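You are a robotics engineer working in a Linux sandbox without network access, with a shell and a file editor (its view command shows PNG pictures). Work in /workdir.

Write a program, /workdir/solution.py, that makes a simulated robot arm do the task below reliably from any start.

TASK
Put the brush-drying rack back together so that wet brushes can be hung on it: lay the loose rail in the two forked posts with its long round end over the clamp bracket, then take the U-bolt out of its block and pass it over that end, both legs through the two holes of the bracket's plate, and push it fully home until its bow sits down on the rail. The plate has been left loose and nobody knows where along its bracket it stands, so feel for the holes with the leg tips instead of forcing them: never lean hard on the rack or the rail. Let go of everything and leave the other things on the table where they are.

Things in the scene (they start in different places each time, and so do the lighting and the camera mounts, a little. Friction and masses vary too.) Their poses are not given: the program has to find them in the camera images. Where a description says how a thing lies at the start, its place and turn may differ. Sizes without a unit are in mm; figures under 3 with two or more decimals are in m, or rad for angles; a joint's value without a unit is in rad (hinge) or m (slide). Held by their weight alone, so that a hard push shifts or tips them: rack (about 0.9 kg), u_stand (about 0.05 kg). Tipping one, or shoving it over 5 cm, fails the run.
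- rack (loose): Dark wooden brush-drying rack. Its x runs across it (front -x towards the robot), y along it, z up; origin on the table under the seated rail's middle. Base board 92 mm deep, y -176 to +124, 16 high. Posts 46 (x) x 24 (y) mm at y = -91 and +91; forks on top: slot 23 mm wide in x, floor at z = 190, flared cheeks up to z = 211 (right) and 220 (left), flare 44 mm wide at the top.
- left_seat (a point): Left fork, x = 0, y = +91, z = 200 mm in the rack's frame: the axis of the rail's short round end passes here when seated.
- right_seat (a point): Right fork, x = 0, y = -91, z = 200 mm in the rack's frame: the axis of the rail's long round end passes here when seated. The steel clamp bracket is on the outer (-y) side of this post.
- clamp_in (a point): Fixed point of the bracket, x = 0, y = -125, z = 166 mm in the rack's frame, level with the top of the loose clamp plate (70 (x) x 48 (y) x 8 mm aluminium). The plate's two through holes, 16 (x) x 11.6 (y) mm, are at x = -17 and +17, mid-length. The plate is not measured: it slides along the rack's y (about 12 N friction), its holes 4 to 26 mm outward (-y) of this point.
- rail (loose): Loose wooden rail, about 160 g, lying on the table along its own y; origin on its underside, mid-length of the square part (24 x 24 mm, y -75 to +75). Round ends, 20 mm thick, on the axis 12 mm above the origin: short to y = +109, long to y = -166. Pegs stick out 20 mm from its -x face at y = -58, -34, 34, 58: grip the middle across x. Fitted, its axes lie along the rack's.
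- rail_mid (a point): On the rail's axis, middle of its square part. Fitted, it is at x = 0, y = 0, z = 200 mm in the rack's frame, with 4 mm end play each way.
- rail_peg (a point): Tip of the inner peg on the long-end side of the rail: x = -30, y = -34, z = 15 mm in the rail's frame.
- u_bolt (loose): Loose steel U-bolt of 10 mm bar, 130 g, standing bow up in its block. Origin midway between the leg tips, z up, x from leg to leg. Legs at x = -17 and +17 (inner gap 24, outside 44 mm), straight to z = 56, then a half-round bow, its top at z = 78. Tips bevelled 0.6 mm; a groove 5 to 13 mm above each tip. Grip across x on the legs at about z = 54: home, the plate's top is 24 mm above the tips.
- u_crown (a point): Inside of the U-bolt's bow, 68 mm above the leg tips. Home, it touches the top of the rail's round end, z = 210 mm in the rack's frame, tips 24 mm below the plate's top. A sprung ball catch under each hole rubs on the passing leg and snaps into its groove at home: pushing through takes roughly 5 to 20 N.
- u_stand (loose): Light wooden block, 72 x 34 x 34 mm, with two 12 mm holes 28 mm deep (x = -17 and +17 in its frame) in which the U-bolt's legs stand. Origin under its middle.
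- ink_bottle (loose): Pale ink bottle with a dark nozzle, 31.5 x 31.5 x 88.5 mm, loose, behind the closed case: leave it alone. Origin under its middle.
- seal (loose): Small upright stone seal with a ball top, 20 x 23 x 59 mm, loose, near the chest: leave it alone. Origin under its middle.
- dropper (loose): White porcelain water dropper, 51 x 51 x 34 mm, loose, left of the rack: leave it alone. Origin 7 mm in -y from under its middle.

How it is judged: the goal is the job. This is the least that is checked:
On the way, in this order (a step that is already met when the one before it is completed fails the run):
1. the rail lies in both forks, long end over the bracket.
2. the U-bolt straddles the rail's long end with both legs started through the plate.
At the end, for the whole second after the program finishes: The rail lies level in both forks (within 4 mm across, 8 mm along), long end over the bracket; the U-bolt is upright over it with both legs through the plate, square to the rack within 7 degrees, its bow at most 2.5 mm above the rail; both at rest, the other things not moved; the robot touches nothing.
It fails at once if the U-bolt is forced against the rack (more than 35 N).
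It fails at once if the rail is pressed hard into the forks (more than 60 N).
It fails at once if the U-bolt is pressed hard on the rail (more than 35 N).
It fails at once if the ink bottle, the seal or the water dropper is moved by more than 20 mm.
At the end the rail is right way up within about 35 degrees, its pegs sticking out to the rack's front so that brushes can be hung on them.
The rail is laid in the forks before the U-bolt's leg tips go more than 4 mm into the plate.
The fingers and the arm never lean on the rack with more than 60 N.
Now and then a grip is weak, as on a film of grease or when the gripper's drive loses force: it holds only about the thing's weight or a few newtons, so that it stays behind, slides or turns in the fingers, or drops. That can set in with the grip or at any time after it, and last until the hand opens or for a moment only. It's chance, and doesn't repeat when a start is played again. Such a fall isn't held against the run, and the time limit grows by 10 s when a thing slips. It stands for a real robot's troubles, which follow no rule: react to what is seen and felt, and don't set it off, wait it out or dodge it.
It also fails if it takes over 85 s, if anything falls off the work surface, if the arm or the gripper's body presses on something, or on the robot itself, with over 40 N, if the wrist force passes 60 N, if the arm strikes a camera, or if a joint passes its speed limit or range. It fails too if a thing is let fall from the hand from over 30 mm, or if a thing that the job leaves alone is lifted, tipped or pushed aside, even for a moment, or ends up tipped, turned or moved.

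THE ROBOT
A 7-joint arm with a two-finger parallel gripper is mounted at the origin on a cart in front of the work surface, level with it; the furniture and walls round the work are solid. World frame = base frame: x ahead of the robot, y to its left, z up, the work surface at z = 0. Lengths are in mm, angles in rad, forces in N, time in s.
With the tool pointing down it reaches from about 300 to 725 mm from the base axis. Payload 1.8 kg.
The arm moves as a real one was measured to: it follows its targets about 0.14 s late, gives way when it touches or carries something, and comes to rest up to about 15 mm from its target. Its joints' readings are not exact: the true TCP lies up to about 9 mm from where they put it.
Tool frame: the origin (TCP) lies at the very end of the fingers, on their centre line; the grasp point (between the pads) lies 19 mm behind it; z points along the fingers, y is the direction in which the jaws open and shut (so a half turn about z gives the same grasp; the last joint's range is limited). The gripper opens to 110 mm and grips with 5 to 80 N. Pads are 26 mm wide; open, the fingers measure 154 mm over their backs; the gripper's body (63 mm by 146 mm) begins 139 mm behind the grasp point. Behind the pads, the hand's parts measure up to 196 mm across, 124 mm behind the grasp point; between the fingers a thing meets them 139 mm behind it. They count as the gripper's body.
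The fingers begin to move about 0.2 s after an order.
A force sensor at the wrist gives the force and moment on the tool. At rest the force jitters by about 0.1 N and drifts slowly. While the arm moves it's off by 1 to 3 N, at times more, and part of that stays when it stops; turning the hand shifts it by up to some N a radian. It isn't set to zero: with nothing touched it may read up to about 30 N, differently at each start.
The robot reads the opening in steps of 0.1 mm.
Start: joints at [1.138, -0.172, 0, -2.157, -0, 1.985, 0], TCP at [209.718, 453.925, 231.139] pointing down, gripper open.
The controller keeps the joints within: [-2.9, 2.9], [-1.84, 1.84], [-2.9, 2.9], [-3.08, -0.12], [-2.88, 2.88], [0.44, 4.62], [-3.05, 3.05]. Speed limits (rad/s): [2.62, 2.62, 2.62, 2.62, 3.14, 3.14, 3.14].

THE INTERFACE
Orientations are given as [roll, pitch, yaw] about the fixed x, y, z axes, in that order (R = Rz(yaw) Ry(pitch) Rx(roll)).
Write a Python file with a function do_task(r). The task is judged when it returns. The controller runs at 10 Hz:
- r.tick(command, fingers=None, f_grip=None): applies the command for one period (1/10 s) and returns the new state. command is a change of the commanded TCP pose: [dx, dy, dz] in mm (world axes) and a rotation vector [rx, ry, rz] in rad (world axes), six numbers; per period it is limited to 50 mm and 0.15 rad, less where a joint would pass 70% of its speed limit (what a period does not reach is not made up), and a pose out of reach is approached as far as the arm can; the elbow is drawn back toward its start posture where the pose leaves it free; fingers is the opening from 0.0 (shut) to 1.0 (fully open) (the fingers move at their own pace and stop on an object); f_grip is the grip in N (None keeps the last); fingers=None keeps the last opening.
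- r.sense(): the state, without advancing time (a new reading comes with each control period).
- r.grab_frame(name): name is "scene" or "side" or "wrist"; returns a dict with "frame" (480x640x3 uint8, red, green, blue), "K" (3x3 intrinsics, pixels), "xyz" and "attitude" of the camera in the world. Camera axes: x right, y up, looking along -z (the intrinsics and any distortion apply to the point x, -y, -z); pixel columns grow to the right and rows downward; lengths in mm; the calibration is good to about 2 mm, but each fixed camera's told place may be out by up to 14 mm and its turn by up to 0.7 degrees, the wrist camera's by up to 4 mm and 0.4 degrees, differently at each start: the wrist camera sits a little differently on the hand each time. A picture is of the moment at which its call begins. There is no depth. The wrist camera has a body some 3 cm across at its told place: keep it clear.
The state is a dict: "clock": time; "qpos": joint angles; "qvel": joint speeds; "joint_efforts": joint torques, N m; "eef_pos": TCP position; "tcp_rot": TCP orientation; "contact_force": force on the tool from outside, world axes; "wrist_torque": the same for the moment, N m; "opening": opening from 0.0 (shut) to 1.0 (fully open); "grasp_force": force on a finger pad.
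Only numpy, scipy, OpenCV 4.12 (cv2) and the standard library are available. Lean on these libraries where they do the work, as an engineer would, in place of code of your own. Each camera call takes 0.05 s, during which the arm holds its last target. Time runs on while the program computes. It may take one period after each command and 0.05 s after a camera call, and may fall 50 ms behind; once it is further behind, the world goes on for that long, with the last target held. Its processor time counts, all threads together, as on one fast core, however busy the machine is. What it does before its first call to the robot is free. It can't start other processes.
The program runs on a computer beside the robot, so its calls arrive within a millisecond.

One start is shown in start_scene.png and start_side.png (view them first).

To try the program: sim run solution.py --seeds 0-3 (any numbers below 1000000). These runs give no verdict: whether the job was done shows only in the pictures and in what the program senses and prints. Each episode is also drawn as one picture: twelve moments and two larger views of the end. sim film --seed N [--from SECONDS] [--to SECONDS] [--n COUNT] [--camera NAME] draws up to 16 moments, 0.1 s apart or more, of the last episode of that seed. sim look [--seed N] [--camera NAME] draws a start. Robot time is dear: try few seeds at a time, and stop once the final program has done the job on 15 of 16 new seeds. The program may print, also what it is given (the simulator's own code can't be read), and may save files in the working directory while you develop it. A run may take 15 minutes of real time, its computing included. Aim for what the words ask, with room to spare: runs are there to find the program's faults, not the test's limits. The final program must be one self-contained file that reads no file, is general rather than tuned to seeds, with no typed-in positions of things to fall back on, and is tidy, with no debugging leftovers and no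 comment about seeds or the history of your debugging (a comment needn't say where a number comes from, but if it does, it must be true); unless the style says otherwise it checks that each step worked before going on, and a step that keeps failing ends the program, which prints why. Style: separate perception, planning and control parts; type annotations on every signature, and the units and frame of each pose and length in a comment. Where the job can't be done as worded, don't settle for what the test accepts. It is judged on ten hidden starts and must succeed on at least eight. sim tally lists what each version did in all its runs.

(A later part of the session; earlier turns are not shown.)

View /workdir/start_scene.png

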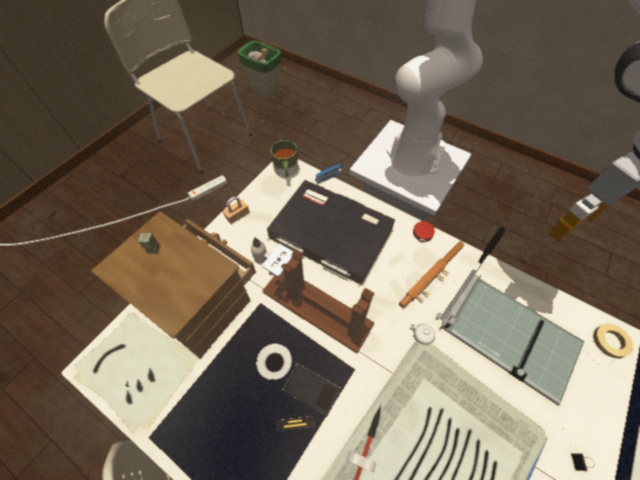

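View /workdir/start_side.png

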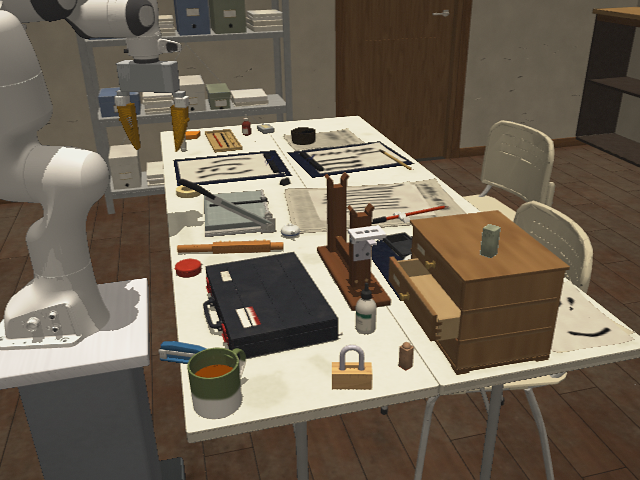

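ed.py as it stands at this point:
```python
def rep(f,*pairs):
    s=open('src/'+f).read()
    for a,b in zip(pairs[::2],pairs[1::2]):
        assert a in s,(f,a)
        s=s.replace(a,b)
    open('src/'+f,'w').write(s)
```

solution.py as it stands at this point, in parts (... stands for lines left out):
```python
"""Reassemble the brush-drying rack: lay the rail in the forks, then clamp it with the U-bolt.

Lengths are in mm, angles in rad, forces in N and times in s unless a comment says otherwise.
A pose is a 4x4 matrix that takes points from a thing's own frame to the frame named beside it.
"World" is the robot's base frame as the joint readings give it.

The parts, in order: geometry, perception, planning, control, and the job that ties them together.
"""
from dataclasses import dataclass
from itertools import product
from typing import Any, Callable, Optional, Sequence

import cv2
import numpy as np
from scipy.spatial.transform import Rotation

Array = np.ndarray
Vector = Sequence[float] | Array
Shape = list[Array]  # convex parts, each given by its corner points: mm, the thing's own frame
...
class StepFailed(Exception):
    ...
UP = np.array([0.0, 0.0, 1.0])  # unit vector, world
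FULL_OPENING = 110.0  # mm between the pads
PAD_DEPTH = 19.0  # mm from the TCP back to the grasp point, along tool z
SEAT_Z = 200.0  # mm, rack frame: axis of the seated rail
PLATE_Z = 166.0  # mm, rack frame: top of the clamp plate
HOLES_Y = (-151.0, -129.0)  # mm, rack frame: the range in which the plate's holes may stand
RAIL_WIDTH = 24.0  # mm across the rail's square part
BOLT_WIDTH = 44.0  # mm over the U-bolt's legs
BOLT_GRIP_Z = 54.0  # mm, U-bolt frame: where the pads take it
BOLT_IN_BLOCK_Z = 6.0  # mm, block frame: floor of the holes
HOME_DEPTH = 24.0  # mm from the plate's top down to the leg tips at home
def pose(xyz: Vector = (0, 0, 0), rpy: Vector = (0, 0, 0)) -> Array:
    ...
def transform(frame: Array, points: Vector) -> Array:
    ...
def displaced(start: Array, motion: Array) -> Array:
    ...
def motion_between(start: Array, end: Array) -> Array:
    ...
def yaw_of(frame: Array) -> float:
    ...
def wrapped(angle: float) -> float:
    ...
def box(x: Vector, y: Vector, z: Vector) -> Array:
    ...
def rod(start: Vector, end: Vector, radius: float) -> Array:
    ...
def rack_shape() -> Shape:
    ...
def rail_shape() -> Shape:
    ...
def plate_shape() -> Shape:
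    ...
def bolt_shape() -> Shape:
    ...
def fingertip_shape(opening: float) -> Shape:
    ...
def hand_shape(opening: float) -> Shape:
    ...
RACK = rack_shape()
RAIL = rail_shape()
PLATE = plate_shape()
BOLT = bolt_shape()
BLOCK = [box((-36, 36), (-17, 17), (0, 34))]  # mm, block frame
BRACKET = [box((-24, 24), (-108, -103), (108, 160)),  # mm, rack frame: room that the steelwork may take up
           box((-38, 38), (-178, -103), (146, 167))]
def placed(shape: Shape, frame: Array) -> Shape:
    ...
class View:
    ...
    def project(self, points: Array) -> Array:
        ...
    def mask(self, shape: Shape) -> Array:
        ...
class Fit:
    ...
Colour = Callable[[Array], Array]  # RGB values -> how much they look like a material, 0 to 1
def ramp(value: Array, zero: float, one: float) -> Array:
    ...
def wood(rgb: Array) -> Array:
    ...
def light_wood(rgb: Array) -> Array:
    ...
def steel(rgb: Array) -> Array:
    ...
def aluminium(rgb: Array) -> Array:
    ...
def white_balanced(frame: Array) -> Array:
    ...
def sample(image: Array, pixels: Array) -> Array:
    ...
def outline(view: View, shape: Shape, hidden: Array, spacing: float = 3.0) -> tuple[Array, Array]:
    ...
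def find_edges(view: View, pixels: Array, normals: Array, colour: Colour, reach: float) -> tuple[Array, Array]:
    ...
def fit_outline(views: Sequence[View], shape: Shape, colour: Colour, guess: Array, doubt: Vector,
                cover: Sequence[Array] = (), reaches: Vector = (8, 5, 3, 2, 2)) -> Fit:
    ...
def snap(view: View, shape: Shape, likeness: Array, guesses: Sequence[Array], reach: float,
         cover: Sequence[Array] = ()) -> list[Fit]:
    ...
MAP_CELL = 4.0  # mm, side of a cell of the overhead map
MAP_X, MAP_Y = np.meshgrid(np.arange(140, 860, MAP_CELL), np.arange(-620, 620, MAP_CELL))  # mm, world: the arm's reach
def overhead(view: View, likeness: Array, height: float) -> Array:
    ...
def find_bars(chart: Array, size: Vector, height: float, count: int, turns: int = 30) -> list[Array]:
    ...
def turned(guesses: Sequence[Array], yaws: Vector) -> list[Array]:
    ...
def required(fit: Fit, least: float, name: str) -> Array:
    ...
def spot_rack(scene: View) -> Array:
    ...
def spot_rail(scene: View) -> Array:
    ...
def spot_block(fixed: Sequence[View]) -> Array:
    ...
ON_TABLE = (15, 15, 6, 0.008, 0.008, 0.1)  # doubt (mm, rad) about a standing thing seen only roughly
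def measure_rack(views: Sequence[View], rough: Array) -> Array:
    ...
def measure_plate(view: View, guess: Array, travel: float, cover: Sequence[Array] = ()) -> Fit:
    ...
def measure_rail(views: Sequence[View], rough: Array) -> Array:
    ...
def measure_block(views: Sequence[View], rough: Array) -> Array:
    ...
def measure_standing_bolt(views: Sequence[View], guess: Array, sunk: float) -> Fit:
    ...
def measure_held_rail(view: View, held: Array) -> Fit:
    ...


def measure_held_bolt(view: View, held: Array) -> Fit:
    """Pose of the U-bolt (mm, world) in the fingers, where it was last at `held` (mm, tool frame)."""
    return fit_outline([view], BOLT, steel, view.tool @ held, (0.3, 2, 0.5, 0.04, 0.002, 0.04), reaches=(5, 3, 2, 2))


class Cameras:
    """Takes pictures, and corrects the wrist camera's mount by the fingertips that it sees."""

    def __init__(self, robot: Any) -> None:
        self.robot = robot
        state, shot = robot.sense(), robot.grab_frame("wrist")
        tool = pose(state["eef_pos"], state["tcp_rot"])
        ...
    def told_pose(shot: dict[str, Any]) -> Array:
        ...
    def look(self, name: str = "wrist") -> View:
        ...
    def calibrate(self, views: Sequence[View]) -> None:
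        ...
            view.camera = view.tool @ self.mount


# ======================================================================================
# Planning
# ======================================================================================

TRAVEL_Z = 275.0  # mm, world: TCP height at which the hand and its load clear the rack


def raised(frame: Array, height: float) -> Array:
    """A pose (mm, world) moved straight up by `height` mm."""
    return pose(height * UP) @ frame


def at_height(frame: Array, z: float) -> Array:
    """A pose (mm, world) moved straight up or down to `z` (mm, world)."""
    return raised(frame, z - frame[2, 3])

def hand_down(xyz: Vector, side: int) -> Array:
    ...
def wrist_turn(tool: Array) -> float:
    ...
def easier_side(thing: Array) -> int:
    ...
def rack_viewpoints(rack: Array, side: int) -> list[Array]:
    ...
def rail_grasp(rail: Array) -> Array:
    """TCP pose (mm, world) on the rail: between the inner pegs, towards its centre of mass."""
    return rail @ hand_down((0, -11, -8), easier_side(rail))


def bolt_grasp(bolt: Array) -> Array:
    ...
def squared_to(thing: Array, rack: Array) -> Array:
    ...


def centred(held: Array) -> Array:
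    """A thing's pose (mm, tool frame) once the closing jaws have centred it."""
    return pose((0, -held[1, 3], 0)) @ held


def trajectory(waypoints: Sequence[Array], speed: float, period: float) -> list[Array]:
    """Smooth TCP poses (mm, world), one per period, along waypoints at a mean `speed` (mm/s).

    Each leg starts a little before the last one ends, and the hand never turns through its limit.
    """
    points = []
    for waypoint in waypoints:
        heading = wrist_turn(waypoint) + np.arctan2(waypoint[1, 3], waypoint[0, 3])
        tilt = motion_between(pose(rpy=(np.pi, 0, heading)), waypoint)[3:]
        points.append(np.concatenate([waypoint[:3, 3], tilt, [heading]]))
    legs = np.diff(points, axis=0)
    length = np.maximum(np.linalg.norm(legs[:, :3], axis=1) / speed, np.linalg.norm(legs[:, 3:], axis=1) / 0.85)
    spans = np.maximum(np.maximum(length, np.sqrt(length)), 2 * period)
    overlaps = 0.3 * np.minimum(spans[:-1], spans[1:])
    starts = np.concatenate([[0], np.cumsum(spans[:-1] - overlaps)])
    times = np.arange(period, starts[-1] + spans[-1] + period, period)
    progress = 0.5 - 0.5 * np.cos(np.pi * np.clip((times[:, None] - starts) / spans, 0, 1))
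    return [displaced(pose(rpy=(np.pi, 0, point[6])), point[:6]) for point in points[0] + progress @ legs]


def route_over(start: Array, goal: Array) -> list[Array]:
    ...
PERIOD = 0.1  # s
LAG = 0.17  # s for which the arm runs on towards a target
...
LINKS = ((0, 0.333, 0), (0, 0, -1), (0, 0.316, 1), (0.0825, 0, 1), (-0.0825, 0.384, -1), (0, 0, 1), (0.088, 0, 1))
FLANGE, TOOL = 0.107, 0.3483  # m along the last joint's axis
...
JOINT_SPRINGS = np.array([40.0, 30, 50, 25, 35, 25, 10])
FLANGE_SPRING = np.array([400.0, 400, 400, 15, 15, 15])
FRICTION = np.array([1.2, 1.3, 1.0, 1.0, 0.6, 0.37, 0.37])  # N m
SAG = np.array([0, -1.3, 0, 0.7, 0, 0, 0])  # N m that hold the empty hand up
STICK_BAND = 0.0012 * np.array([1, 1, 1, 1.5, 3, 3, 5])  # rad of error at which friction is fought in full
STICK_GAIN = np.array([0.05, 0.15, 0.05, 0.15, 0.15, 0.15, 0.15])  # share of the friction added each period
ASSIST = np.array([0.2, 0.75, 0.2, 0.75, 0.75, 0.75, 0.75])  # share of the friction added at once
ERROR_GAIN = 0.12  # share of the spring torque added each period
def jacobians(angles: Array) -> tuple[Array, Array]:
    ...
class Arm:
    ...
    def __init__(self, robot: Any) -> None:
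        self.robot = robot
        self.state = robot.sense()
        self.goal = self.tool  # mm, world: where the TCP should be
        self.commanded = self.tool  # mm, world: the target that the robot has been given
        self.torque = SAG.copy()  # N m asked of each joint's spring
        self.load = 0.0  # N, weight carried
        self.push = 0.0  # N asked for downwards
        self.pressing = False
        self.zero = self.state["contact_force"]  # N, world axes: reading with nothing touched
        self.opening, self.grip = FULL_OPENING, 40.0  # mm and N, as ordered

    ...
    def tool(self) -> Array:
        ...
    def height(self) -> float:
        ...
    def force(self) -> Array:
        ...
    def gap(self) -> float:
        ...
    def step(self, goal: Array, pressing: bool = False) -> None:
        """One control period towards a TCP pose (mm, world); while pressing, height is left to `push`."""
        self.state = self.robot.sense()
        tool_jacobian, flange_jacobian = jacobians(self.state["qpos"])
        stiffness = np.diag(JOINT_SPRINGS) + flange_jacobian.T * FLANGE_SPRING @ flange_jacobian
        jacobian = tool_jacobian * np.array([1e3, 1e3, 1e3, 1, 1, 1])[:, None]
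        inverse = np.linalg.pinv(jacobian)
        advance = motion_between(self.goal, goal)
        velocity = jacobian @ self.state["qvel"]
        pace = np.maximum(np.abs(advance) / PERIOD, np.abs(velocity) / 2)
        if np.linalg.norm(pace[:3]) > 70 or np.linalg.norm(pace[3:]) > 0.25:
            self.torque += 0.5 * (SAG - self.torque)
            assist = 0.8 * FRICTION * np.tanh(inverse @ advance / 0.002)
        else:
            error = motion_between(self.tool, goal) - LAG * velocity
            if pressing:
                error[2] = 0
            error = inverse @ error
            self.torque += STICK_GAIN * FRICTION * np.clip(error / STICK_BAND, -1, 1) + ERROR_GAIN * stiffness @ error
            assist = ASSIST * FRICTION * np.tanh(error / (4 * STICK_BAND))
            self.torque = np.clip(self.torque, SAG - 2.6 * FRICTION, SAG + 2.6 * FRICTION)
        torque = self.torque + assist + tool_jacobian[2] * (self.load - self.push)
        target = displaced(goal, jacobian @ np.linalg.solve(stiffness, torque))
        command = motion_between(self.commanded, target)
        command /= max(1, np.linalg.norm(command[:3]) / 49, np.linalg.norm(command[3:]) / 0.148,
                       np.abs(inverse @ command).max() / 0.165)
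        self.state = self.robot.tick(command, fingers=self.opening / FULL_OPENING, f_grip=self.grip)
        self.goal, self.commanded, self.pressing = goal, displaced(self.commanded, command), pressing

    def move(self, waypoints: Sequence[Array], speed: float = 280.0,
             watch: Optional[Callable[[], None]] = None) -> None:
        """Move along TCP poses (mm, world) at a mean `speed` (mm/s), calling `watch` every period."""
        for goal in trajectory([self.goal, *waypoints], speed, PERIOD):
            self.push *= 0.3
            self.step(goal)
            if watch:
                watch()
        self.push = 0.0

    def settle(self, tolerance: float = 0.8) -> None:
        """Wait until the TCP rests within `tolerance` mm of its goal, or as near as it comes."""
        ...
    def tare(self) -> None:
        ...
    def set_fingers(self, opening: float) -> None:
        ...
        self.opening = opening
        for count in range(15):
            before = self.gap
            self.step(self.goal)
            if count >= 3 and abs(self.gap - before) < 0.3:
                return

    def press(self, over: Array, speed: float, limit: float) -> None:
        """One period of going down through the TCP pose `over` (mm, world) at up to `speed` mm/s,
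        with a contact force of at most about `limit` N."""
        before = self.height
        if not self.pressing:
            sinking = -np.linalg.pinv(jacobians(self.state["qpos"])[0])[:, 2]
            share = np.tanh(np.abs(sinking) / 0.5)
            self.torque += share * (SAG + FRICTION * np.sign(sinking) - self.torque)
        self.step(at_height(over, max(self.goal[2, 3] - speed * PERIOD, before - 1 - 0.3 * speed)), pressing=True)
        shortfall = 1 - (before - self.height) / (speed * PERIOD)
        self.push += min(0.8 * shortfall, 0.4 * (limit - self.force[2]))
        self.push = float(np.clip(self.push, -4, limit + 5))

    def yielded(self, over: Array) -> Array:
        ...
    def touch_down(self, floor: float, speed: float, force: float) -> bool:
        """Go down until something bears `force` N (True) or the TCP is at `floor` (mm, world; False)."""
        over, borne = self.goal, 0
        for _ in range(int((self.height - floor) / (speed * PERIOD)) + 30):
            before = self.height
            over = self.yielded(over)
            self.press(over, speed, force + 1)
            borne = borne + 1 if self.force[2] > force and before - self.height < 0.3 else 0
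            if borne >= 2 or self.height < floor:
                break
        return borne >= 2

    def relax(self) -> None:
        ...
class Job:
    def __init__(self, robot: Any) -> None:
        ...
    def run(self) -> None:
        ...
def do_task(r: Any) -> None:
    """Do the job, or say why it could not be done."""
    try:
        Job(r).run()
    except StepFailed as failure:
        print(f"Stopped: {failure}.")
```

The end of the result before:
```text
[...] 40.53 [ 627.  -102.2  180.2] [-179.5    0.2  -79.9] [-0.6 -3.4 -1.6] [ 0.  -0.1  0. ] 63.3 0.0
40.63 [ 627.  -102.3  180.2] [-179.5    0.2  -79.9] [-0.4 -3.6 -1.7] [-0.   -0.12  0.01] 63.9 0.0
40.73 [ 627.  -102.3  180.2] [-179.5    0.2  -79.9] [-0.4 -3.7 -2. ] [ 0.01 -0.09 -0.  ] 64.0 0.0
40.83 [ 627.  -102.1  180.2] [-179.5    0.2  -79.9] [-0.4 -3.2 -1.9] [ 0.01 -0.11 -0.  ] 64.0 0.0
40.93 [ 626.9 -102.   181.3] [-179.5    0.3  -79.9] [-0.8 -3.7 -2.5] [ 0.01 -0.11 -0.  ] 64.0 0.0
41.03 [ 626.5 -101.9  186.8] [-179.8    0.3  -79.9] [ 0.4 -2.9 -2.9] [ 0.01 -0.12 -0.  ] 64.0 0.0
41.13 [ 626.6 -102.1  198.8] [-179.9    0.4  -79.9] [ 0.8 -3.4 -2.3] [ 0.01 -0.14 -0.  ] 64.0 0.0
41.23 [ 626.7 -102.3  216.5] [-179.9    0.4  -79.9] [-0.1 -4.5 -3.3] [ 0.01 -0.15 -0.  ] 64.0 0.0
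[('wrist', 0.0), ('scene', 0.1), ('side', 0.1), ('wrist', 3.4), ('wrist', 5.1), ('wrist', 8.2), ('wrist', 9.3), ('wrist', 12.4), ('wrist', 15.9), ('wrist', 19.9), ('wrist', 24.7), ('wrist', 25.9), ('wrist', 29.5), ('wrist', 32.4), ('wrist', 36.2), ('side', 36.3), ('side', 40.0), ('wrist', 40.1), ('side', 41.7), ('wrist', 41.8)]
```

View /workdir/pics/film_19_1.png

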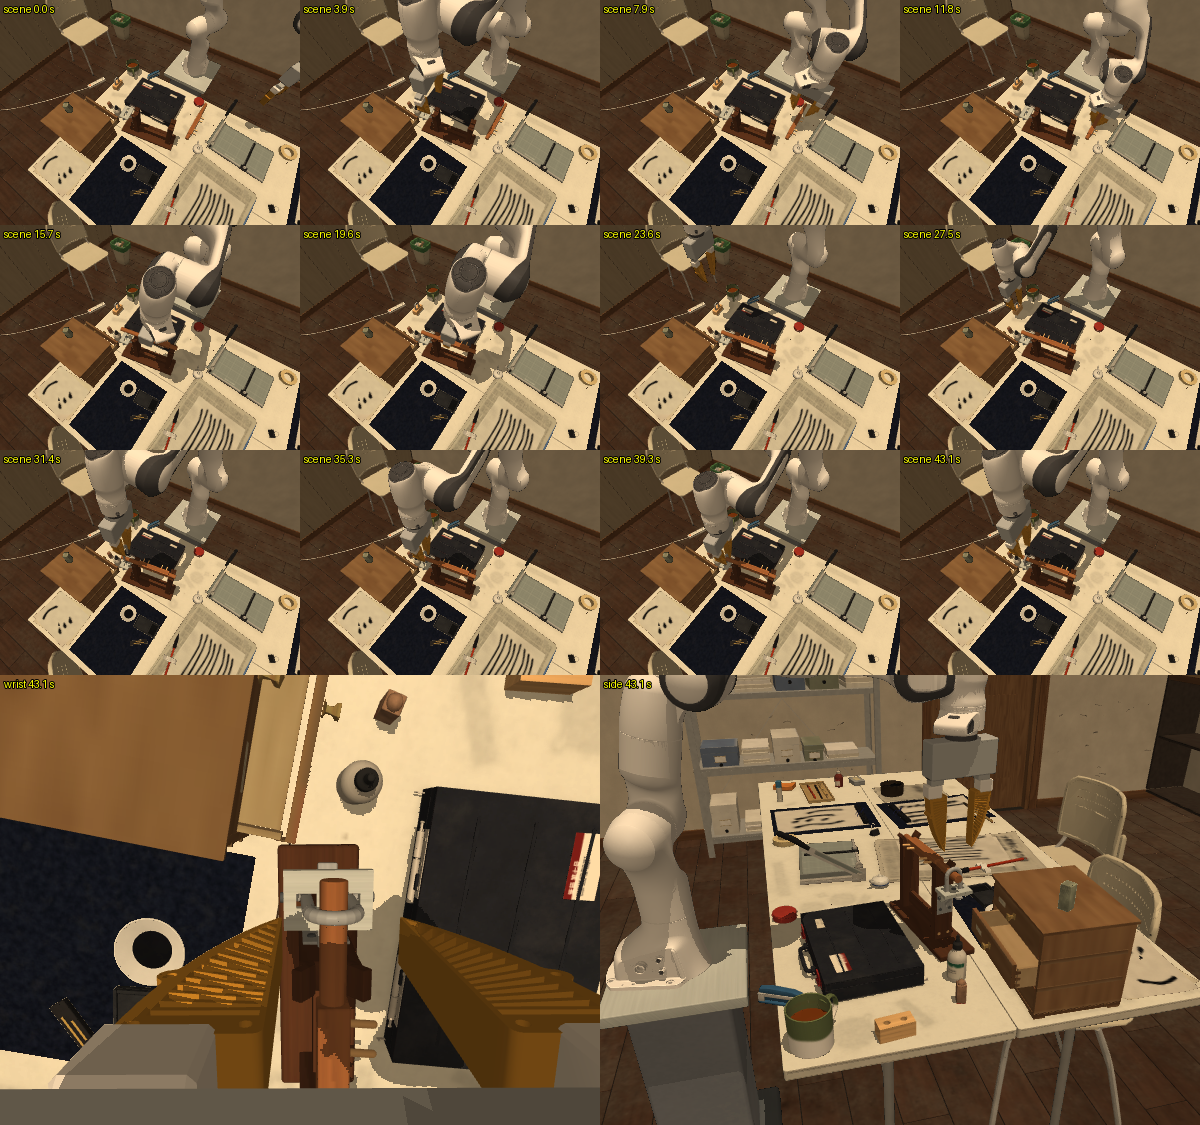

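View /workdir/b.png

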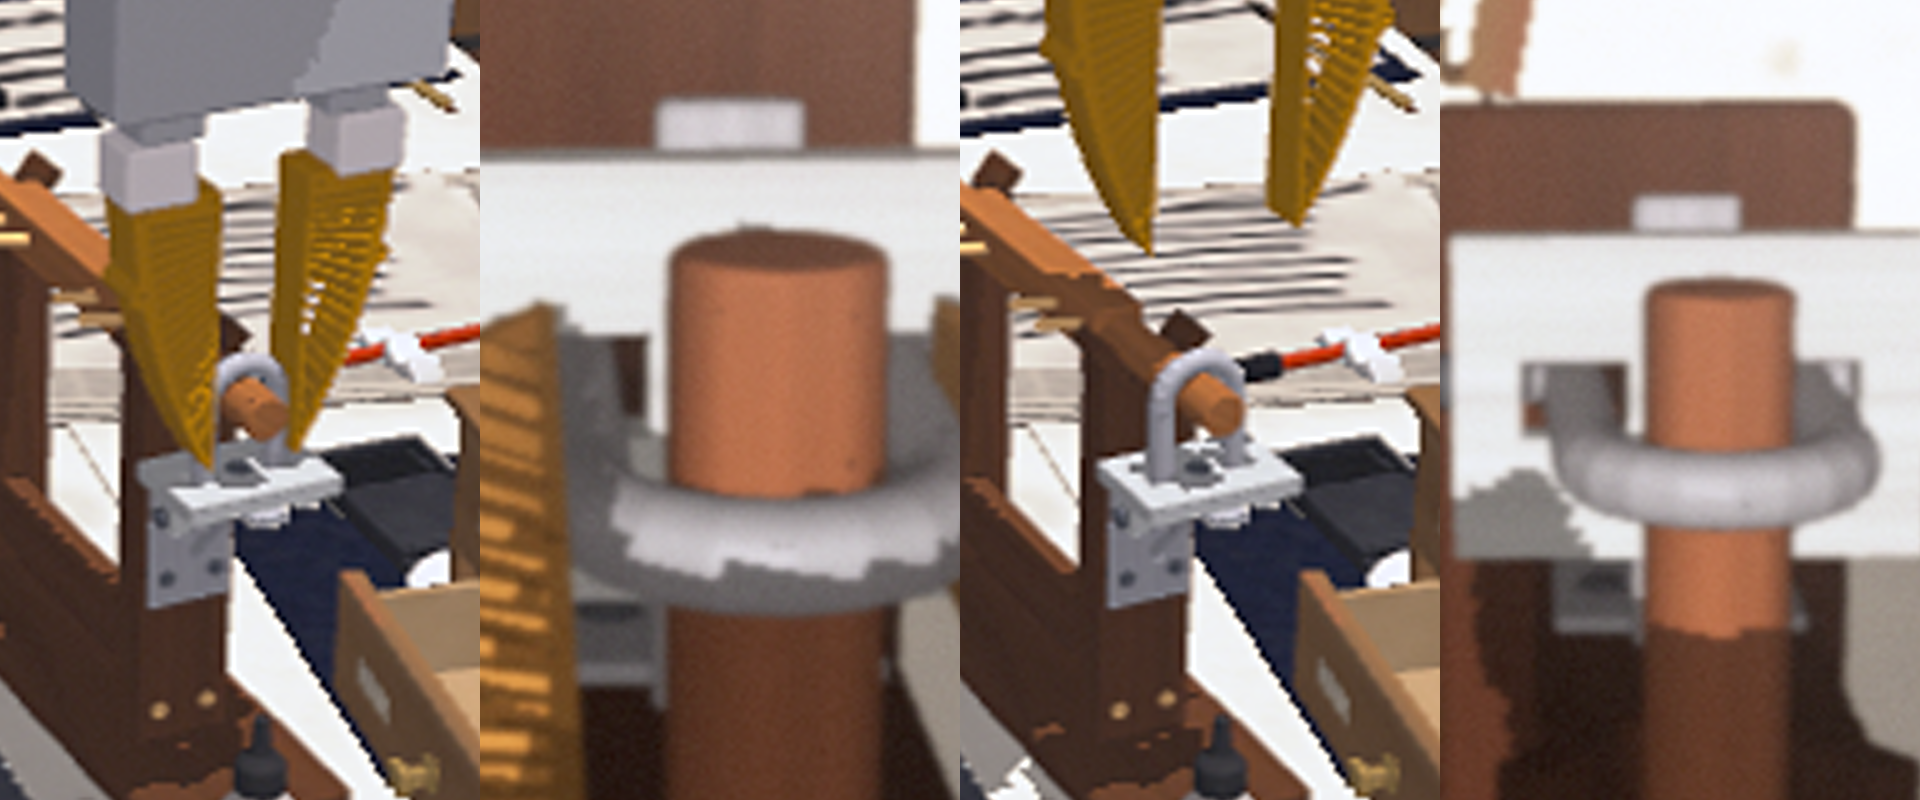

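```bash
cd /workdir; python3 - <<'E'
from ed import rep
s=open('src/c_perc2.py').read()
cam=s[s.index('class Cameras'):]
open('src/c_perc2.py','w').write('''def best(fits: Iterable[Fit]) -> Fit:
    """The fit that the pictures support most."""
    return max(fits, key=lambda fit: fit.support)


def measure_rack(views: Sequence[View], rough: Array) -> Array:
    """Pose of the rack (mm, world) from wrist views."""
    guess = snap(views[0], RACK, wood(views[0].image), turned([rough], (-0.05, 0, 0.05)), 35, BRACKET)[0].pose
    fit = fit_outline(views, RACK, wood, guess, (15, 15, 6, 0.008, 0.008, 0.1), placed(BRACKET, guess),
                      (16, 12, 8, 5, 3, 2, 2))
    return required(fit, 0.55, "rack")


def measure_plate(views: Sequence[View], guess: Array, travel: float, cover: Sequence[Array] = (),
                  height_doubt: float = 3.0) -> Fit:
    """Pose of the plate (mm, world), looked for up to `travel` mm either way along its bracket."""
    starts = [guess @ pose((0, y, 0)) for y in np.linspace(-travel, travel, 2 * int(travel / 3) + 1)]
    doubt = (2, 3, height_doubt, 0.001, 0.001, 0.003)
    return best(fit_outline(views, PLATE, aluminium, start, doubt, cover, (5, 3, 2)) for start in starts)


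def measure_rail(view: View, rough: Array, reach: float) -> Fit:
    """Pose of the resting rail (mm, world) from a wrist view, looked for within `reach` mm."""
    doubt = (10, 10, 6, 0.01, 0.02, 0.1)
    fits = [fit_outline([view], RAIL, wood, rough, doubt)]
    if reach > 0:
        guess = snap(view, RAIL, wood(view.image), turned([rough], np.linspace(-0.1, 0.1, 5)), reach)[0].pose
        fits.append(fit_outline([view], RAIL, wood, guess, doubt))
    return best(fits)


def measure_laid_rail(views: Sequence[View], guess: Array, cover: Sequence[Array] = ()) -> Fit:
    """Pose of the rail (mm, world) after it was let go in the forks, where it may roll."""
    return best(fit_outline(views, RAIL, wood, guess @ pose(rpy=(0, roll, 0)), (2, 4, 3, 0.05, 0.2, 0.02), cover)
                for roll in (0, -0.4))


def measure_block(view: View, rough: Array) -> Array:
    """Pose of the U-bolt's block (mm, world) from a wrist view."""
    guess = snap(view, BLOCK, wood(view.image), turned([rough], np.linspace(-0.6, 0.6, 13)), 35)[0].pose
    bolt = placed(BOLT, guess @ pose((0, 0, BOLT_IN_BLOCK_Z)))
    return required(fit_outline([view], BLOCK, wood, guess, (15, 15, 6, 0.002, 0.002, 0.1), bolt), 0.5, "block")


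def bolt_above(height: float) -> Shape:
    """The part of the U-bolt above `height` (mm, U-bolt frame)."""
    return [np.maximum(part, (-np.inf, -np.inf, height)) for part in BOLT]


def measure_bolt_in_block(view: View, block: Array) -> Fit:
    """Pose of the U-bolt (mm, world) standing in its block (mm, world)."""
    return fit_outline([view], bolt_above(28), steel, block @ pose((0, 0, BOLT_IN_BLOCK_Z)),
                       (1, 0.5, 0.3, 0.02, 0.002, 0.02), reaches=(6, 4, 3, 2, 2))


def measure_bolt_in_plate(views: Sequence[View], plate: Array) -> Fit:
    """Pose of the U-bolt (mm, world) standing in the plate (mm, world), from two wrist views of its bow."""
    bow = placed(bolt_above(50), pose((0, 0, -20)))  # mm, origin where the holes hold the legs
    fit = best(fit_outline(views, bow, steel, plate @ pose((0, 0, 20 - depth)), (2, 0.5, 6, 0.08, 0.005, 0.03))
               for depth in (HOME_DEPTH, 14))
    return Fit(fit.pose @ pose((0, 0, -20)), fit.support)


def measure_held(view: View, shape: Shape, colour: Colour, held: Array, doubt: Vector,
                 slides: Vector) -> Fit:
    """Pose (mm, world) of a thing in the fingers, where it was last at `held` (mm, tool frame).

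    If it is no longer there, it is looked for turned about the pads and slid along its own z by `slides` (mm).
    """
    kept = fit_outline([view], shape, colour, view.tool @ held, doubt, reaches=(5, 3, 2, 2))
    if kept.support > 0.85:
        return kept
    pivot = pose((0, 0, -PAD_DEPTH / 2))
    starts = [view.tool @ pivot @ pose(rpy=(0, turn, 0)) @ np.linalg.inv(pivot) @ held @ pose((0, 0, slide))
              for turn in (0, -0.25, 0.25, -0.55, 0.55, -0.9, 0.9) for slide in slides]
    moved = best(fit_outline([view], shape, colour, start, (0.4, 5, 5, 0.15, 0.003, doubt[5])) for start in starts)
    return moved if moved.support > kept.support + 0.12 else kept


def measure_held_rail(view: View, held: Array) -> Fit:
    """Pose of the rail (mm, world) in the fingers, where it was last at `held` (mm, tool frame)."""
    return measure_held(view, RAIL, wood, held, (0.5, 4, 4, 0.1, 0.003, 0.01), (0, -8))


def measure_held_bolt(view: View, held: Array) -> Fit:
    """Pose of the U-bolt (mm, world) hanging in the fingers, where it was last at `held` (mm, tool frame)."""
    return measure_held(view, BOLT, steel, held, (0.3, 1.5, 1.5, 0.04, 0.002, 0.03), (0, -10, 12))


def measure_pushed_bolt(view: View, held: Array) -> Fit:
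    """Pose of the U-bolt (mm, world) astride the rail, where it may have slid up from `held` (mm, tool frame)."""
    fits = [fit_outline([view], bolt_above(50), steel, view.tool @ held @ pose((0, 0, slide)),
                        (0.3, 0.1, 5, 0.002, 0.002, 0.03), reaches=(4, 3, 2)) for slide in range(0, 30, 5)]
    return fits[0] if fits[0].support > best(fits).support - 0.1 else best(fits)


'''+cam)
rep('a_geom.py',"Callable, Optional","Callable, Iterable, Optional")
rep('d_plan.py',"(0, -11, -8)","(0, -14, -8)","TRAVEL_Z = 275.0","TRAVEL_Z = 280.0",
"def trajectory(",'''def sweep(span: float, twist: float) -> list[Array]:
    """Poses of the U-bolt's tips (mm, plate frame), one per period, that slide inwards over the holes from
    `span` mm outside them to a little more inside, twisting to and fro by up to `twist` rad."""
    return [pose((ROLLED_X, y, 0), (0, 0, twist * np.sin(1.5 * y))) for y in np.arange(-span, span + 2.5, 0.35)]


def trajectory(''',
"\n\n\ndef raised","""
ROLLED_X = -0.5  # mm, rack frame: the pegs' weight rolls the rail towards the front cheeks
LAYING_ROLL = 0.17  # rad by which the pegs are turned up beforehand, to allow for that


def raised""")
rep('e_ctrl.py',"""    def move(self, waypoints: Sequence[Array], speed: float = 280.0,
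             watch: Optional[Callable[[], None]] = None) -> None:
        \"\"\"Move along TCP poses (mm, world) at a mean `speed` (mm/s), calling `watch` every period.\"\"\"
""","""    def move(self, waypoints: Sequence[Array], speed: float = 280.0) -> None:
        \"\"\"Move along TCP poses (mm, world) at a mean `speed` (mm/s); back off from anything in the way.\"\"\"
        start, passed = self.force, [self.goal] * 3
""","""            if watch:
                watch()
""","""            passed.append(self.tool)
            if min(np.linalg.norm(self.force), np.linalg.norm(self.force - start)) > 14:
                self.relax()
                self.step(passed[-4])
                raise StepFailed("the hand met something in its way")
""",
"displaced(self.commanded, command), pressing\n","""displaced(self.commanded, command), pressing
        self.mind_grip()

    def mind_grip(self) -> None:
        \"\"\"Squeeze harder when the pads' force sags, and notice when the fingers have lost their load.\"\"\"
        if self.held is None:
            return
        if self.state["grasp_force"] < 0.85 * self.grip:
            self.grip = FIRM_GRIP
        if self.gap < 14:
            self.held, self.load = None, 0.0
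            self.relax()
            raise StepFailed("it slipped out of the fingers")
""",
"FULL_OPENING, 40.0  # mm and N, as ordered\n","FULL_OPENING, GRIP  # mm and N, as ordered\n        self.held: Optional[Array] = None  # mm, tool frame: pose of the thing in the fingers\n",
"LAG = ","GRIP, FIRM_GRIP = 40.0, 80.0  # N\nAJAR = 62.0  # mm: opening with which things are approached and left\nLAG = ",
"    def press(self",'''    def grasp(self, thing: Array, width: float, weight: float) -> None:
        """Close on a thing at this pose (mm, world), `width` mm across and weighing `weight` N."""
        self.set_fingers(0)
        if not width - 9 < self.gap < width + 4:
            found = self.gap
            self.release()
            raise StepFailed(f"the fingers closed to {found:.0f} mm instead of {width:.0f} mm")
        self.held, self.load = centred(np.linalg.inv(self.tool) @ thing), weight

    def release(self) -> None:
        """Open the fingers where they are."""
        self.held, self.load, self.grip = None, 0.0, GRIP
        self.relax()
        self.set_fingers(AJAR)

    def press(self''',
"self.press(over, speed, force + 1)","self.press(over, speed, force + 0.8)")
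E
cat > src/f_job.py <<'E'
# ======================================================================================
# The job
# ======================================================================================

RAIL_WEIGHT, BOLT_WEIGHT = 1.6, 1.3  # N
FEEL_FORCE = 2.0  # N with which the leg tips slide over the plate
CATCH_FORCE = 24.0  # N, the most that is spent on the ball catches
TRIES = 4


class Job:
    """The steps of the job, and what is known about the things between them."""

    def __init__(self, robot: Any) -> None:
        self.arm = Arm(robot)
        self.cameras = Cameras(robot)
        fixed = [self.cameras.look("scene"), self.cameras.look("side")]
        self.rack = spot_rack(fixed[0])  # mm, world
        self.rail = spot_rail(fixed[0])  # mm, world: where it last rested
        self.block = spot_block(fixed)  # mm, world
        self.plate = self.rack @ pose((0, np.mean(HOLES_Y), PLATE_Z))  # mm, world
        self.bolt = self.block @ pose((0, 0, BOLT_IN_BLOCK_Z))  # mm, world: where it last rested
        self.misses = 0  # sweeps of the leg tips that found no holes

    def run(self) -> None:
        """Do each step, trying again when its check fails."""
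        steps = (("measuring the rack", self.survey), ("laying the rail", self.lay_rail),
                 ("starting the U-bolt", self.start_bolt), ("pushing the U-bolt home", self.finish_bolt))
        for name, step in steps:
            for attempt in range(1, TRIES + 1):
                try:
                    step()
                    break
                except StepFailed as failure:
                    print(f"Try {attempt} at {name} failed at {self.arm.state['clock']:.1f} s: {failure}.")
            else:
                raise StepFailed(f"{name} failed {TRIES} times")

    def look_from(self, viewpoint: Array, tolerance: float = 4.0) -> View:
        """Go to a TCP pose (mm, world), come to rest within `tolerance` mm and take a wrist picture."""
        self.arm.move(route_over(self.arm.goal, viewpoint))
        self.arm.settle(tolerance)
        return self.cameras.look()

    def update_held(self, view: View, measure: Callable[[View, Array], Fit], name: str) -> None:
        """See where the thing now sits in the fingers, and squeeze harder if it has slipped."""
        fit = measure(view, self.arm.held)
        held = np.linalg.inv(view.tool) @ required(fit, 0.45, f"{name} in the fingers")
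        note('held', held, fit.support)
        if np.linalg.norm(motion_between(self.arm.held, held) * (1, 1, 1, 60, 60, 60)) > 4:
            self.arm.grip = FIRM_GRIP
        self.arm.held = held

    def tool_for(self, thing: Array) -> Array:
        """The TCP pose (mm, world) that brings the held thing to this pose (mm, world)."""
        return thing @ np.linalg.inv(self.arm.held)

    def survey(self) -> None:
        """Measure the rack and its plate from close by, with the hand turned as it will be with the rail."""
        views = [self.look_from(viewpoint) for viewpoint in rack_viewpoints(self.rack, easier_side(self.rail))]
        self.cameras.calibrate(views)
        rack = measure_rack(views, self.rack)
        plate = measure_plate(views[1:], rack @ pose((0, np.mean(HOLES_Y), PLATE_Z)), np.ptp(HOLES_Y) / 2)
        self.plate = required(plate, 0.5, "plate")
        note('plate', np.linalg.inv(rack) @ self.plate, plate.support, 'mount', self.cameras.mount@np.linalg.inv(self.cameras.told_mount))
        self.rack = raised(rack, (np.linalg.inv(rack) @ self.plate)[2, 3] - PLATE_Z)

    def lay_rail(self) -> None:
        """Bring the rail into the forks and see that it lies there."""
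        if self.arm.held is None:
            self.pick_rail()
        self.seat_rail()
        laid = self.arm.tool @ self.arm.held
        self.arm.release()
        view = self.look_from(self.arm.goal @ pose((0, 0, -85)))
        self.rail = required(measure_laid_rail([view], laid), 0.5, "rail in the forks")
        self.check_rail()

    def pick_rail(self) -> None:
        """Grip the rail where it rests and lift it clear."""
        arm = self.arm
        arm.opening, arm.grip = AJAR, GRIP
        for height, reach in ((150, 35), (40, 0)):
            view = self.look_from(raised(rail_grasp(self.rail), height))
            self.rail = required(measure_rail(view, self.rail, reach), 0.6, "rail")
        arm.move([rail_grasp(self.rail)], 50)
        arm.settle(1.2)
        arm.grasp(self.rail, RAIL_WIDTH, RAIL_WEIGHT)
        arm.move([raised(arm.goal, 20)], 50)
        self.update_held(self.look_from(at_height(arm.goal, TRAVEL_Z), 10), measure_held_rail, "rail")

    def seat_rail(self) -> None:
        """Lower the held rail into the forks until they bear it."""
        arm = self.arm
        seat = self.rack @ pose((ROLLED_X, 0, SEAT_Z), (0, LAYING_ROLL, 0))
        self.update_held(self.look_from(raised(self.tool_for(seat), 80)), measure_held_rail, "rail")
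        self.update_held(self.look_from(raised(self.tool_for(seat), 40)), measure_held_rail, "rail")
        goal = self.tool_for(seat)
        arm.move([raised(goal, 32)], 60)
        arm.settle(1.2)
        arm.tare()
        borne = arm.touch_down(goal[2, 3] - 10, 22, 2.5)
        excess = arm.height - goal[2, 3]
        note('touch', borne, excess, arm.force)
        if excess > 6:
            arm.relax()
            arm.move([raised(arm.goal, 30)], 60)
            raise StepFailed(f"the rail stopped {excess:.0f} mm above its seat")

    def check_rail(self) -> None:
        """Fail unless the rail was last seen level in both forks with its pegs to the front."""
        in_rack = np.linalg.inv(self.rack) @ self.rail
        note('rail', in_rack)
        seats = np.array([(0, -91, 0), (0, 91, 0)])
        if np.any(np.abs(transform(in_rack, seats) - seats - SEAT_Z * UP) > (5, 7, 8)):
            raise StepFailed("the rail does not lie in both forks")
        if in_rack[0, 0] < np.cos(0.5):
            raise StepFailed("the rail's pegs do not point to the front")

    def start_bolt(self) -> None:
        """Bring the U-bolt over the rail and get both legs into the plate's holes."""
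        if self.arm.held is None:
            self.pick_bolt()
        self.aim_bolt()
        self.feel_for_holes()

    def pick_bolt(self) -> None:
        """Grip the U-bolt and draw it out of its block."""
        arm = self.arm
        arm.opening, arm.grip = AJAR, GRIP
        self.block = squared_to(self.block, self.rack)
        for height in (156, 56):
            view = self.look_from(raised(bolt_grasp(self.block), height))
            self.block = measure_block(view, self.block)
        fit = measure_bolt_in_block(view, self.block)
        note('bolt', np.linalg.inv(self.block) @ fit.pose, fit.support)
        self.bolt = required(fit, 0.55, "U-bolt")
        self.grip_bolt(bolt_grasp(self.bolt))
        arm.move([raised(arm.goal, 36)], 40)

    def grip_bolt(self, grasp: Array) -> None:
        """Close in on the resting U-bolt and grip it with the TCP at `grasp` (mm, world)."""
        self.arm.move([grasp], 60)
        self.arm.settle(1.0)
        self.arm.grasp(self.bolt, BOLT_WIDTH, BOLT_WEIGHT)

    def aim_bolt(self) -> None:
        """Hold the U-bolt above the rail's long end, and measure it and the plate in one picture."""
        view = self.look_from(raised(self.tool_for(self.plate), 70), 2.0)
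        self.update_held(view, measure_held_bolt, "U-bolt")
        cover = placed(RAIL, self.rail) + placed(BOLT, view.tool @ self.arm.held)
        fit = measure_plate([view], self.plate, 6, cover)
        note('plate', np.linalg.inv(self.plate) @ fit.pose, fit.support)
        if fit.support > 0.5:
            self.plate = fit.pose

    def depth(self) -> float:
        """How far (mm) the held U-bolt's tips are below the plate's top."""
        return float(-(np.linalg.inv(self.plate) @ self.arm.tool @ self.arm.held)[2, 3])

    def feel_for_holes(self) -> None:
        """Set the leg tips on the plate beside the holes and slide them lightly until they sink in."""
        arm = self.arm
        path = sweep(3.5 + 3 * self.misses, 0.04 if self.misses else 0.0)
        start = self.tool_for(self.plate @ path[0])
        arm.move([raised(start, 49)], 70)
        arm.settle(1.0)
        arm.tare()
        if arm.touch_down(start[2, 3] + 12, 30, 3.0):
            self.withdraw("the leg tips met the rail")
        if arm.touch_down(start[2, 3] - 8, 10, FEEL_FORCE - 0.6):
            note('touch', self.depth(), arm.force)
            self.plate = raised(self.plate, -np.clip(self.depth(), -4, 4))
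            level = arm.height
            for tips in path:
                arm.press(self.tool_for(self.plate @ tips), 10, FEEL_FORCE)
                if arm.height < level - 1.5:
                    break
            else:
                self.misses += 1
                self.withdraw("the leg tips found no holes")
            note('sank', np.linalg.inv(self.plate) @ arm.tool @ arm.held, arm.force)
        arm.goal = pose(arm.tool[:3, 3] - arm.goal[:3, 3]) @ arm.goal
        arm.touch_down(arm.height + self.depth() - 10, 12, 3.0)
        self.update_held(self.cameras.look(), measure_pushed_bolt, "U-bolt")
        note('in', self.depth(), arm.force)
        if self.depth() < 5:
            self.withdraw("the legs did not enter the holes")

    def withdraw(self, reason: str) -> None:
        """Lift the U-bolt clear of the rail and fail the try."""
        self.arm.relax()
        self.arm.move([raised(self.arm.goal, self.depth() + 50)], 50)
        raise StepFailed(reason)

    def finish_bolt(self) -> None:
        """Push the started U-bolt home, let go, and see that it and the rail sit as they should."""
        arm = self.arm
        if arm.held is None:
            if self.inspect() > HOME_DEPTH - 3:
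                return
            arm.move([raised(bolt_grasp(self.bolt), 50)])
            self.grip_bolt(bolt_grasp(self.bolt))
            arm.tare()
        self.push_home()
        arm.release()
        depth = self.inspect()
        if depth < HOME_DEPTH - 3:
            raise StepFailed(f"the U-bolt stands {HOME_DEPTH - depth:.0f} mm short of home")

    def push_home(self) -> None:
        """Push the legs past the ball catches, then lower the bow gently onto the rail."""
        arm = self.arm
        over = arm.goal
        for _ in range(60):
            over = arm.yielded(over)
            arm.press(over, 10, CATCH_FORCE)
            note(' p', self.depth(), arm.force, arm.push)
            if self.depth() > HOME_DEPTH - 3.5:
                break
        # The overhanging rail tips under a few newtons, so the push ends as soon as the catches yield.
        arm.push = 0.0
        arm.goal = at_height(over, arm.height + min(self.depth() - HOME_DEPTH, 5))
        for _ in range(8):
            arm.step(arm.yielded(arm.goal))
            note(' h', self.depth(), arm.force, arm.push)

    def inspect(self) -> float:
        """Rise clear, check the rail, and return how deep (mm) the U-bolt's tips are below the plate's top."""
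        self.arm.opening = AJAR
        self.arm.move([self.arm.goal @ pose((0, 0, -50))], 120) if self.arm.height < 230 else None
        views = [self.look_from(self.plate @ hand_down((0, y, 110), -1)) for y in (-10, 100)]
        cover = placed(RAIL, self.rail) + placed(bolt_above(24), self.plate @ pose((0, 0, -20)))
        plate = measure_plate(views, self.plate, 3, cover)
        fit = measure_bolt_in_plate(views, required(plate, 0.4, "plate"))
        self.bolt = required(fit, 0.5, "U-bolt in the plate")
        note('inspect', np.linalg.inv(self.plate) @ plate.pose, plate.support, np.linalg.inv(plate.pose) @ self.bolt, fit.support)
        self.rail = required(measure_laid_rail(views, self.rail, placed(bolt_above(50), self.bolt)), 0.4, "rail")
        self.check_rail()
        return float(-(np.linalg.inv(plate.pose) @ self.bolt)[2, 3])


def do_task(r: Any) -> None:
    """Do the job, or say why it could not be done."""
    try:
        Job(r).run()
        print("Done: the rail lies in the forks and the U-bolt is home.")
    except StepFailed as failure:
        print(f"Stopped: {failure}.")
E
cat > mk.sh <<'E'
cat src/[a-f]_*.py > full.tmp; grep -v '^ *note(' full.tmp > solution.py; cat full.tmp src/z_dev.txt $1 > trial.py
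E
sed -i "s/    try: _do(_R)/    try: _do(_R); _R.grab_frame('side')/" src/z_dev.txt
sh mk.sh; sim run trial.py --seeds 2-4
```

```text
seed 2: ran (30.4 s, 0.4 s of it while the program computed)
  peaks (forces smoothed over 0.04 s; joint_speed as a share of its limit): {'wrist_N': 4.96, 'joint_speed': 0.58}
  printed:
    5.2 plate [  -0.7 -135.   169.8   -0.     0.    -0. ] 0.78 mount [ 3.7 -0.6  0.8 -0.  -0.  -0.2]
    14.0 held [ 13.5   0.2  -6.1 179.8   0.1  90.1] 0.95
    16.6 held [ 13.5  -0.3  -8.6 178.4   0.1  90.4] 0.89
    17.4 held [ 13.5  -0.3  -9.3 178.    0.2  90.4] 0.89
    20.2 touch True -0.29 [-0.9  1.2  5. ]
    21.9 rail [ -2.6   2.  192.3   1.3  17.4   0.4]
    Try 1 at laying the rail failed at 21.9 s: the rail does not lie in both forks.
    Try 2 at laying the rail failed at 24.4 s: the arm stays 21 mm from its goal.
    Try 3 at laying the rail failed at 26.8 s: the arm stays 21 mm from its goal.
    Try 4 at laying the rail failed at 29.1 s: the arm stays 21 mm from its goal.
    Stopped: laying the rail failed 4 times.
    log 880.49
seed 3: ran (44.58 s, 0.48 s of it while the program computed)
  peaks (forces smoothed over 0.04 s; joint_speed as a share of its limit): {'wrist_N': 3.85, 'joint_speed': 0.54}
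  printed:
    5.2 plate [  -0.6 -138.3  169.7    0.    -0.    -0. ] 0.97 mount [ 1.   0.3  2.6 -0.   0.  -0. ]
    13.3 held [ 14.    0.2  -7.2 179.8   0.1  90.2] 0.94
    15.9 held [ 14.   -0.4  -9.6 178.4   0.   90.4] 0.86
    16.6 held [ 14.   -0.3  -9.7 178.3   0.1  90.4] 0.92
    19.5 touch True 0.12 [-1.2  0.6  5.2]
    21.3 rail [ -1.6   1.  197.3  -0.9   7.8   0.4]
    27.0 bolt [-0.3  0.1  6.  -0.4 -0.  -0.2] 0.84
    32.2 held [   0.8    0.1   34.6 -179.9    0.   -89.8] 0.96
    32.2 plate [ 0.5  1.2  0.   0.   0.  -0.1] 0.82
    35.8 touch 0.54 [ 0.1 -0.   2.5]
    37.0 sank [-1.   0.6 -2.4  0.   0.1  0.3] [ 0.  -0.1 -0.4]
    38.0 held [   0.8    0.2   34.4 -179.9    0.   -89.8] 0.76
    38.0 in 10.59 [ 0.2  0.5 -0.4]
    38.1  p 12.61 [ 0.3 -0.1  0.2] -0.37
    38.2  p 13.37 [-0.1 -0.   0.7] -0.17
    38.3  p 13.47 [-0.3 -0.4  1. ] 0.55
    38.4  p 13.63 [-0.6  0.   0.7] 1.22
    38.5  p 14.52 [0.  0.1 1.9] 1.31
    38.6  p 15.17 [-0.1 -0.   2.9] 1.59
    38.7  p 15.36 [-0.4 -0.   2.8] 2.23
    38.8  p 15.52 [-0.3  0.3  3.3] 2.91
    38.9  p 15.86 [-0.3 -0.1  3.9] 3.44
    39.0  p 16.66 [0.  0.1 3.4] 3.59
    39.1  p 18.2 [ 0.1 -0.2  3.1] 3.16
    39.2  p 20.9 [ 1.3 -0.7  0.1] 1.81
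    39.3  h 24.36 [ 0.6 -0.   1.3] 0.0
    39.4  h 24.34 [-0.1  0.4  2.7] 0.0
    39.5  h 24.1 [-0.5 -0.1  2.6] 0.0
    39.6  h 24.09 [-0.3 -0.   2.7] 0.0
    39.7  h 24.04 [-0.5  0.1  2.9] 0.0
    39.8  h 23.9 [-0.3 -0.1  2.2] 0.0
    39.9  h 23.84 [-0.6 -0.1  2.3] 0.0
    40.0  h 23.84 [-0.3 -0.   2.1] 0.0
    43.2 inspect [-0.1  1.3 -0.7 -0.   0.   0. ] 0.83 [ -0.5   0.1 -25.6   0.    0.    0.4] 0.81
    43.2 rail [ -0.2   2.5 197.2   0.6  10.9   0. ]
    Done: the rail lies in the forks and the U-bolt is home.
    log 892.64
seed 4: ran (43.56 s, 0.46 s of it while the program computed)
  peaks (forces smoothed over 0.04 s; joint_speed as a share of its limit): {'wrist_N': 4.14, 'joint_speed': 0.44}
  printed:
    5.8 plate [   0.3 -131.6  169.4    0.    -0.     0. ] 0.95 mount [-0.2  0.1 -0.8 -0.  -0.  -0. ]
    13.4 held [ -13.9    0.1   -7.4 -179.5   -0.1  -90. ] 0.97
    15.4 held [ -13.9    0.1   -7.3 -179.4   -0.1  -90. ] 0.94
    16.2 held [ -13.8    0.    -7.4 -179.5   -0.1  -89.9] 0.93
    19.0 touch True -1.97 [-0.7  0.   3.7]
    20.8 rail [ -2.1   0.6 196.8   1.2   2.9  -0.1]
    24.6 bolt [ 0.2  0.1  6.  -0.3 -0.  -0. ] 0.82
    30.2 held [   0.5    0.3   34.  -179.9   -0.   -90.5] 0.95
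    30.2 plate [ 0.4 -0.7  0.5  0.   0.  -0. ] 0.99
    35.0 touch -0.57 [-0.3  0.1  2.1]
    36.0 sank [-1.3 -0.5 -1.9  0.   0.1  0.2] [ 0.5 -0.7  0.5]
    36.9 held [   0.5    0.3   34.  -179.9   -0.   -90.1] 0.85
    36.9 in 11.79 [0.2 0.  0.5]
    37.0  p 13.47 [0.1 0.  1. ] 0.58
    37.0  p 13.48 [ 0.1 -0.1  1.1] 1.37
    37.1  p 13.48 [0.2 0.1 1. ] 2.18
    37.2  p 13.59 [-0.  -0.1  1.4] 2.89
    37.4  p 14.05 [0.1 0.  2.3] 3.32
    37.5  p 14.47 [0.3 0.4 3. ] 3.78
    37.5  p 15.26 [ 0.6 -0.1  3. ] 3.95
    37.6  p 16.03 [ 0.8 -0.   4.3] 4.14
    37.8  p 16.64 [ 0.9 -0.   4.4] 4.44
    37.9  p 16.85 [ 0.7 -0.3  4.5] 5.08
    38.0  p 17.47 [ 0.7 -0.1  4.2] 5.38
    38.0  p 19.1 [ 1.4 -0.   1.5] 4.87
    38.1  p 23.08 [ 1.  -0.2  0.9] 2.48
    38.2  h 25.04 [0.  0.2 3.2] 0.0
    38.4  h 23.58 [-0.2  0.2  0.5] 0.0
    38.5  h 23.48 [-0.2 -0.   0.5] 0.0
    38.5  h 23.47 [-0.1  0.2  0.5] 0.0
    38.6  h 23.47 [-0.1 -0.3  0.1] 0.0
    38.8  h 23.47 [-0.2  0.2  0. ] 0.0
    38.9  h 23.47 [-0.3 -0.1  0.3] 0.0
    39.0  h 23.49 [-0.3 -0.   0.4] 0.0
    42.1 inspect [-0.3  0.5 -1.2  0.   0.   0.1] 0.79 [ -1.5  -0.3 -25.2  -0.1  -0.   -0.5] 0.83
    42.2 rail [ -2.1   0.6 197.    0.6   3.5   0.2]
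    Done: the rail lies in the forks and the U-bolt is home.
    log 898.28
seed 2 drawn, picture: /workdir/pics/film_22_2.png
seed 3 drawn, picture: /workdir/pics/film_22_3.png
seed 4 drawn, picture: /workdir/pics/film_22_4.png
3 run
```

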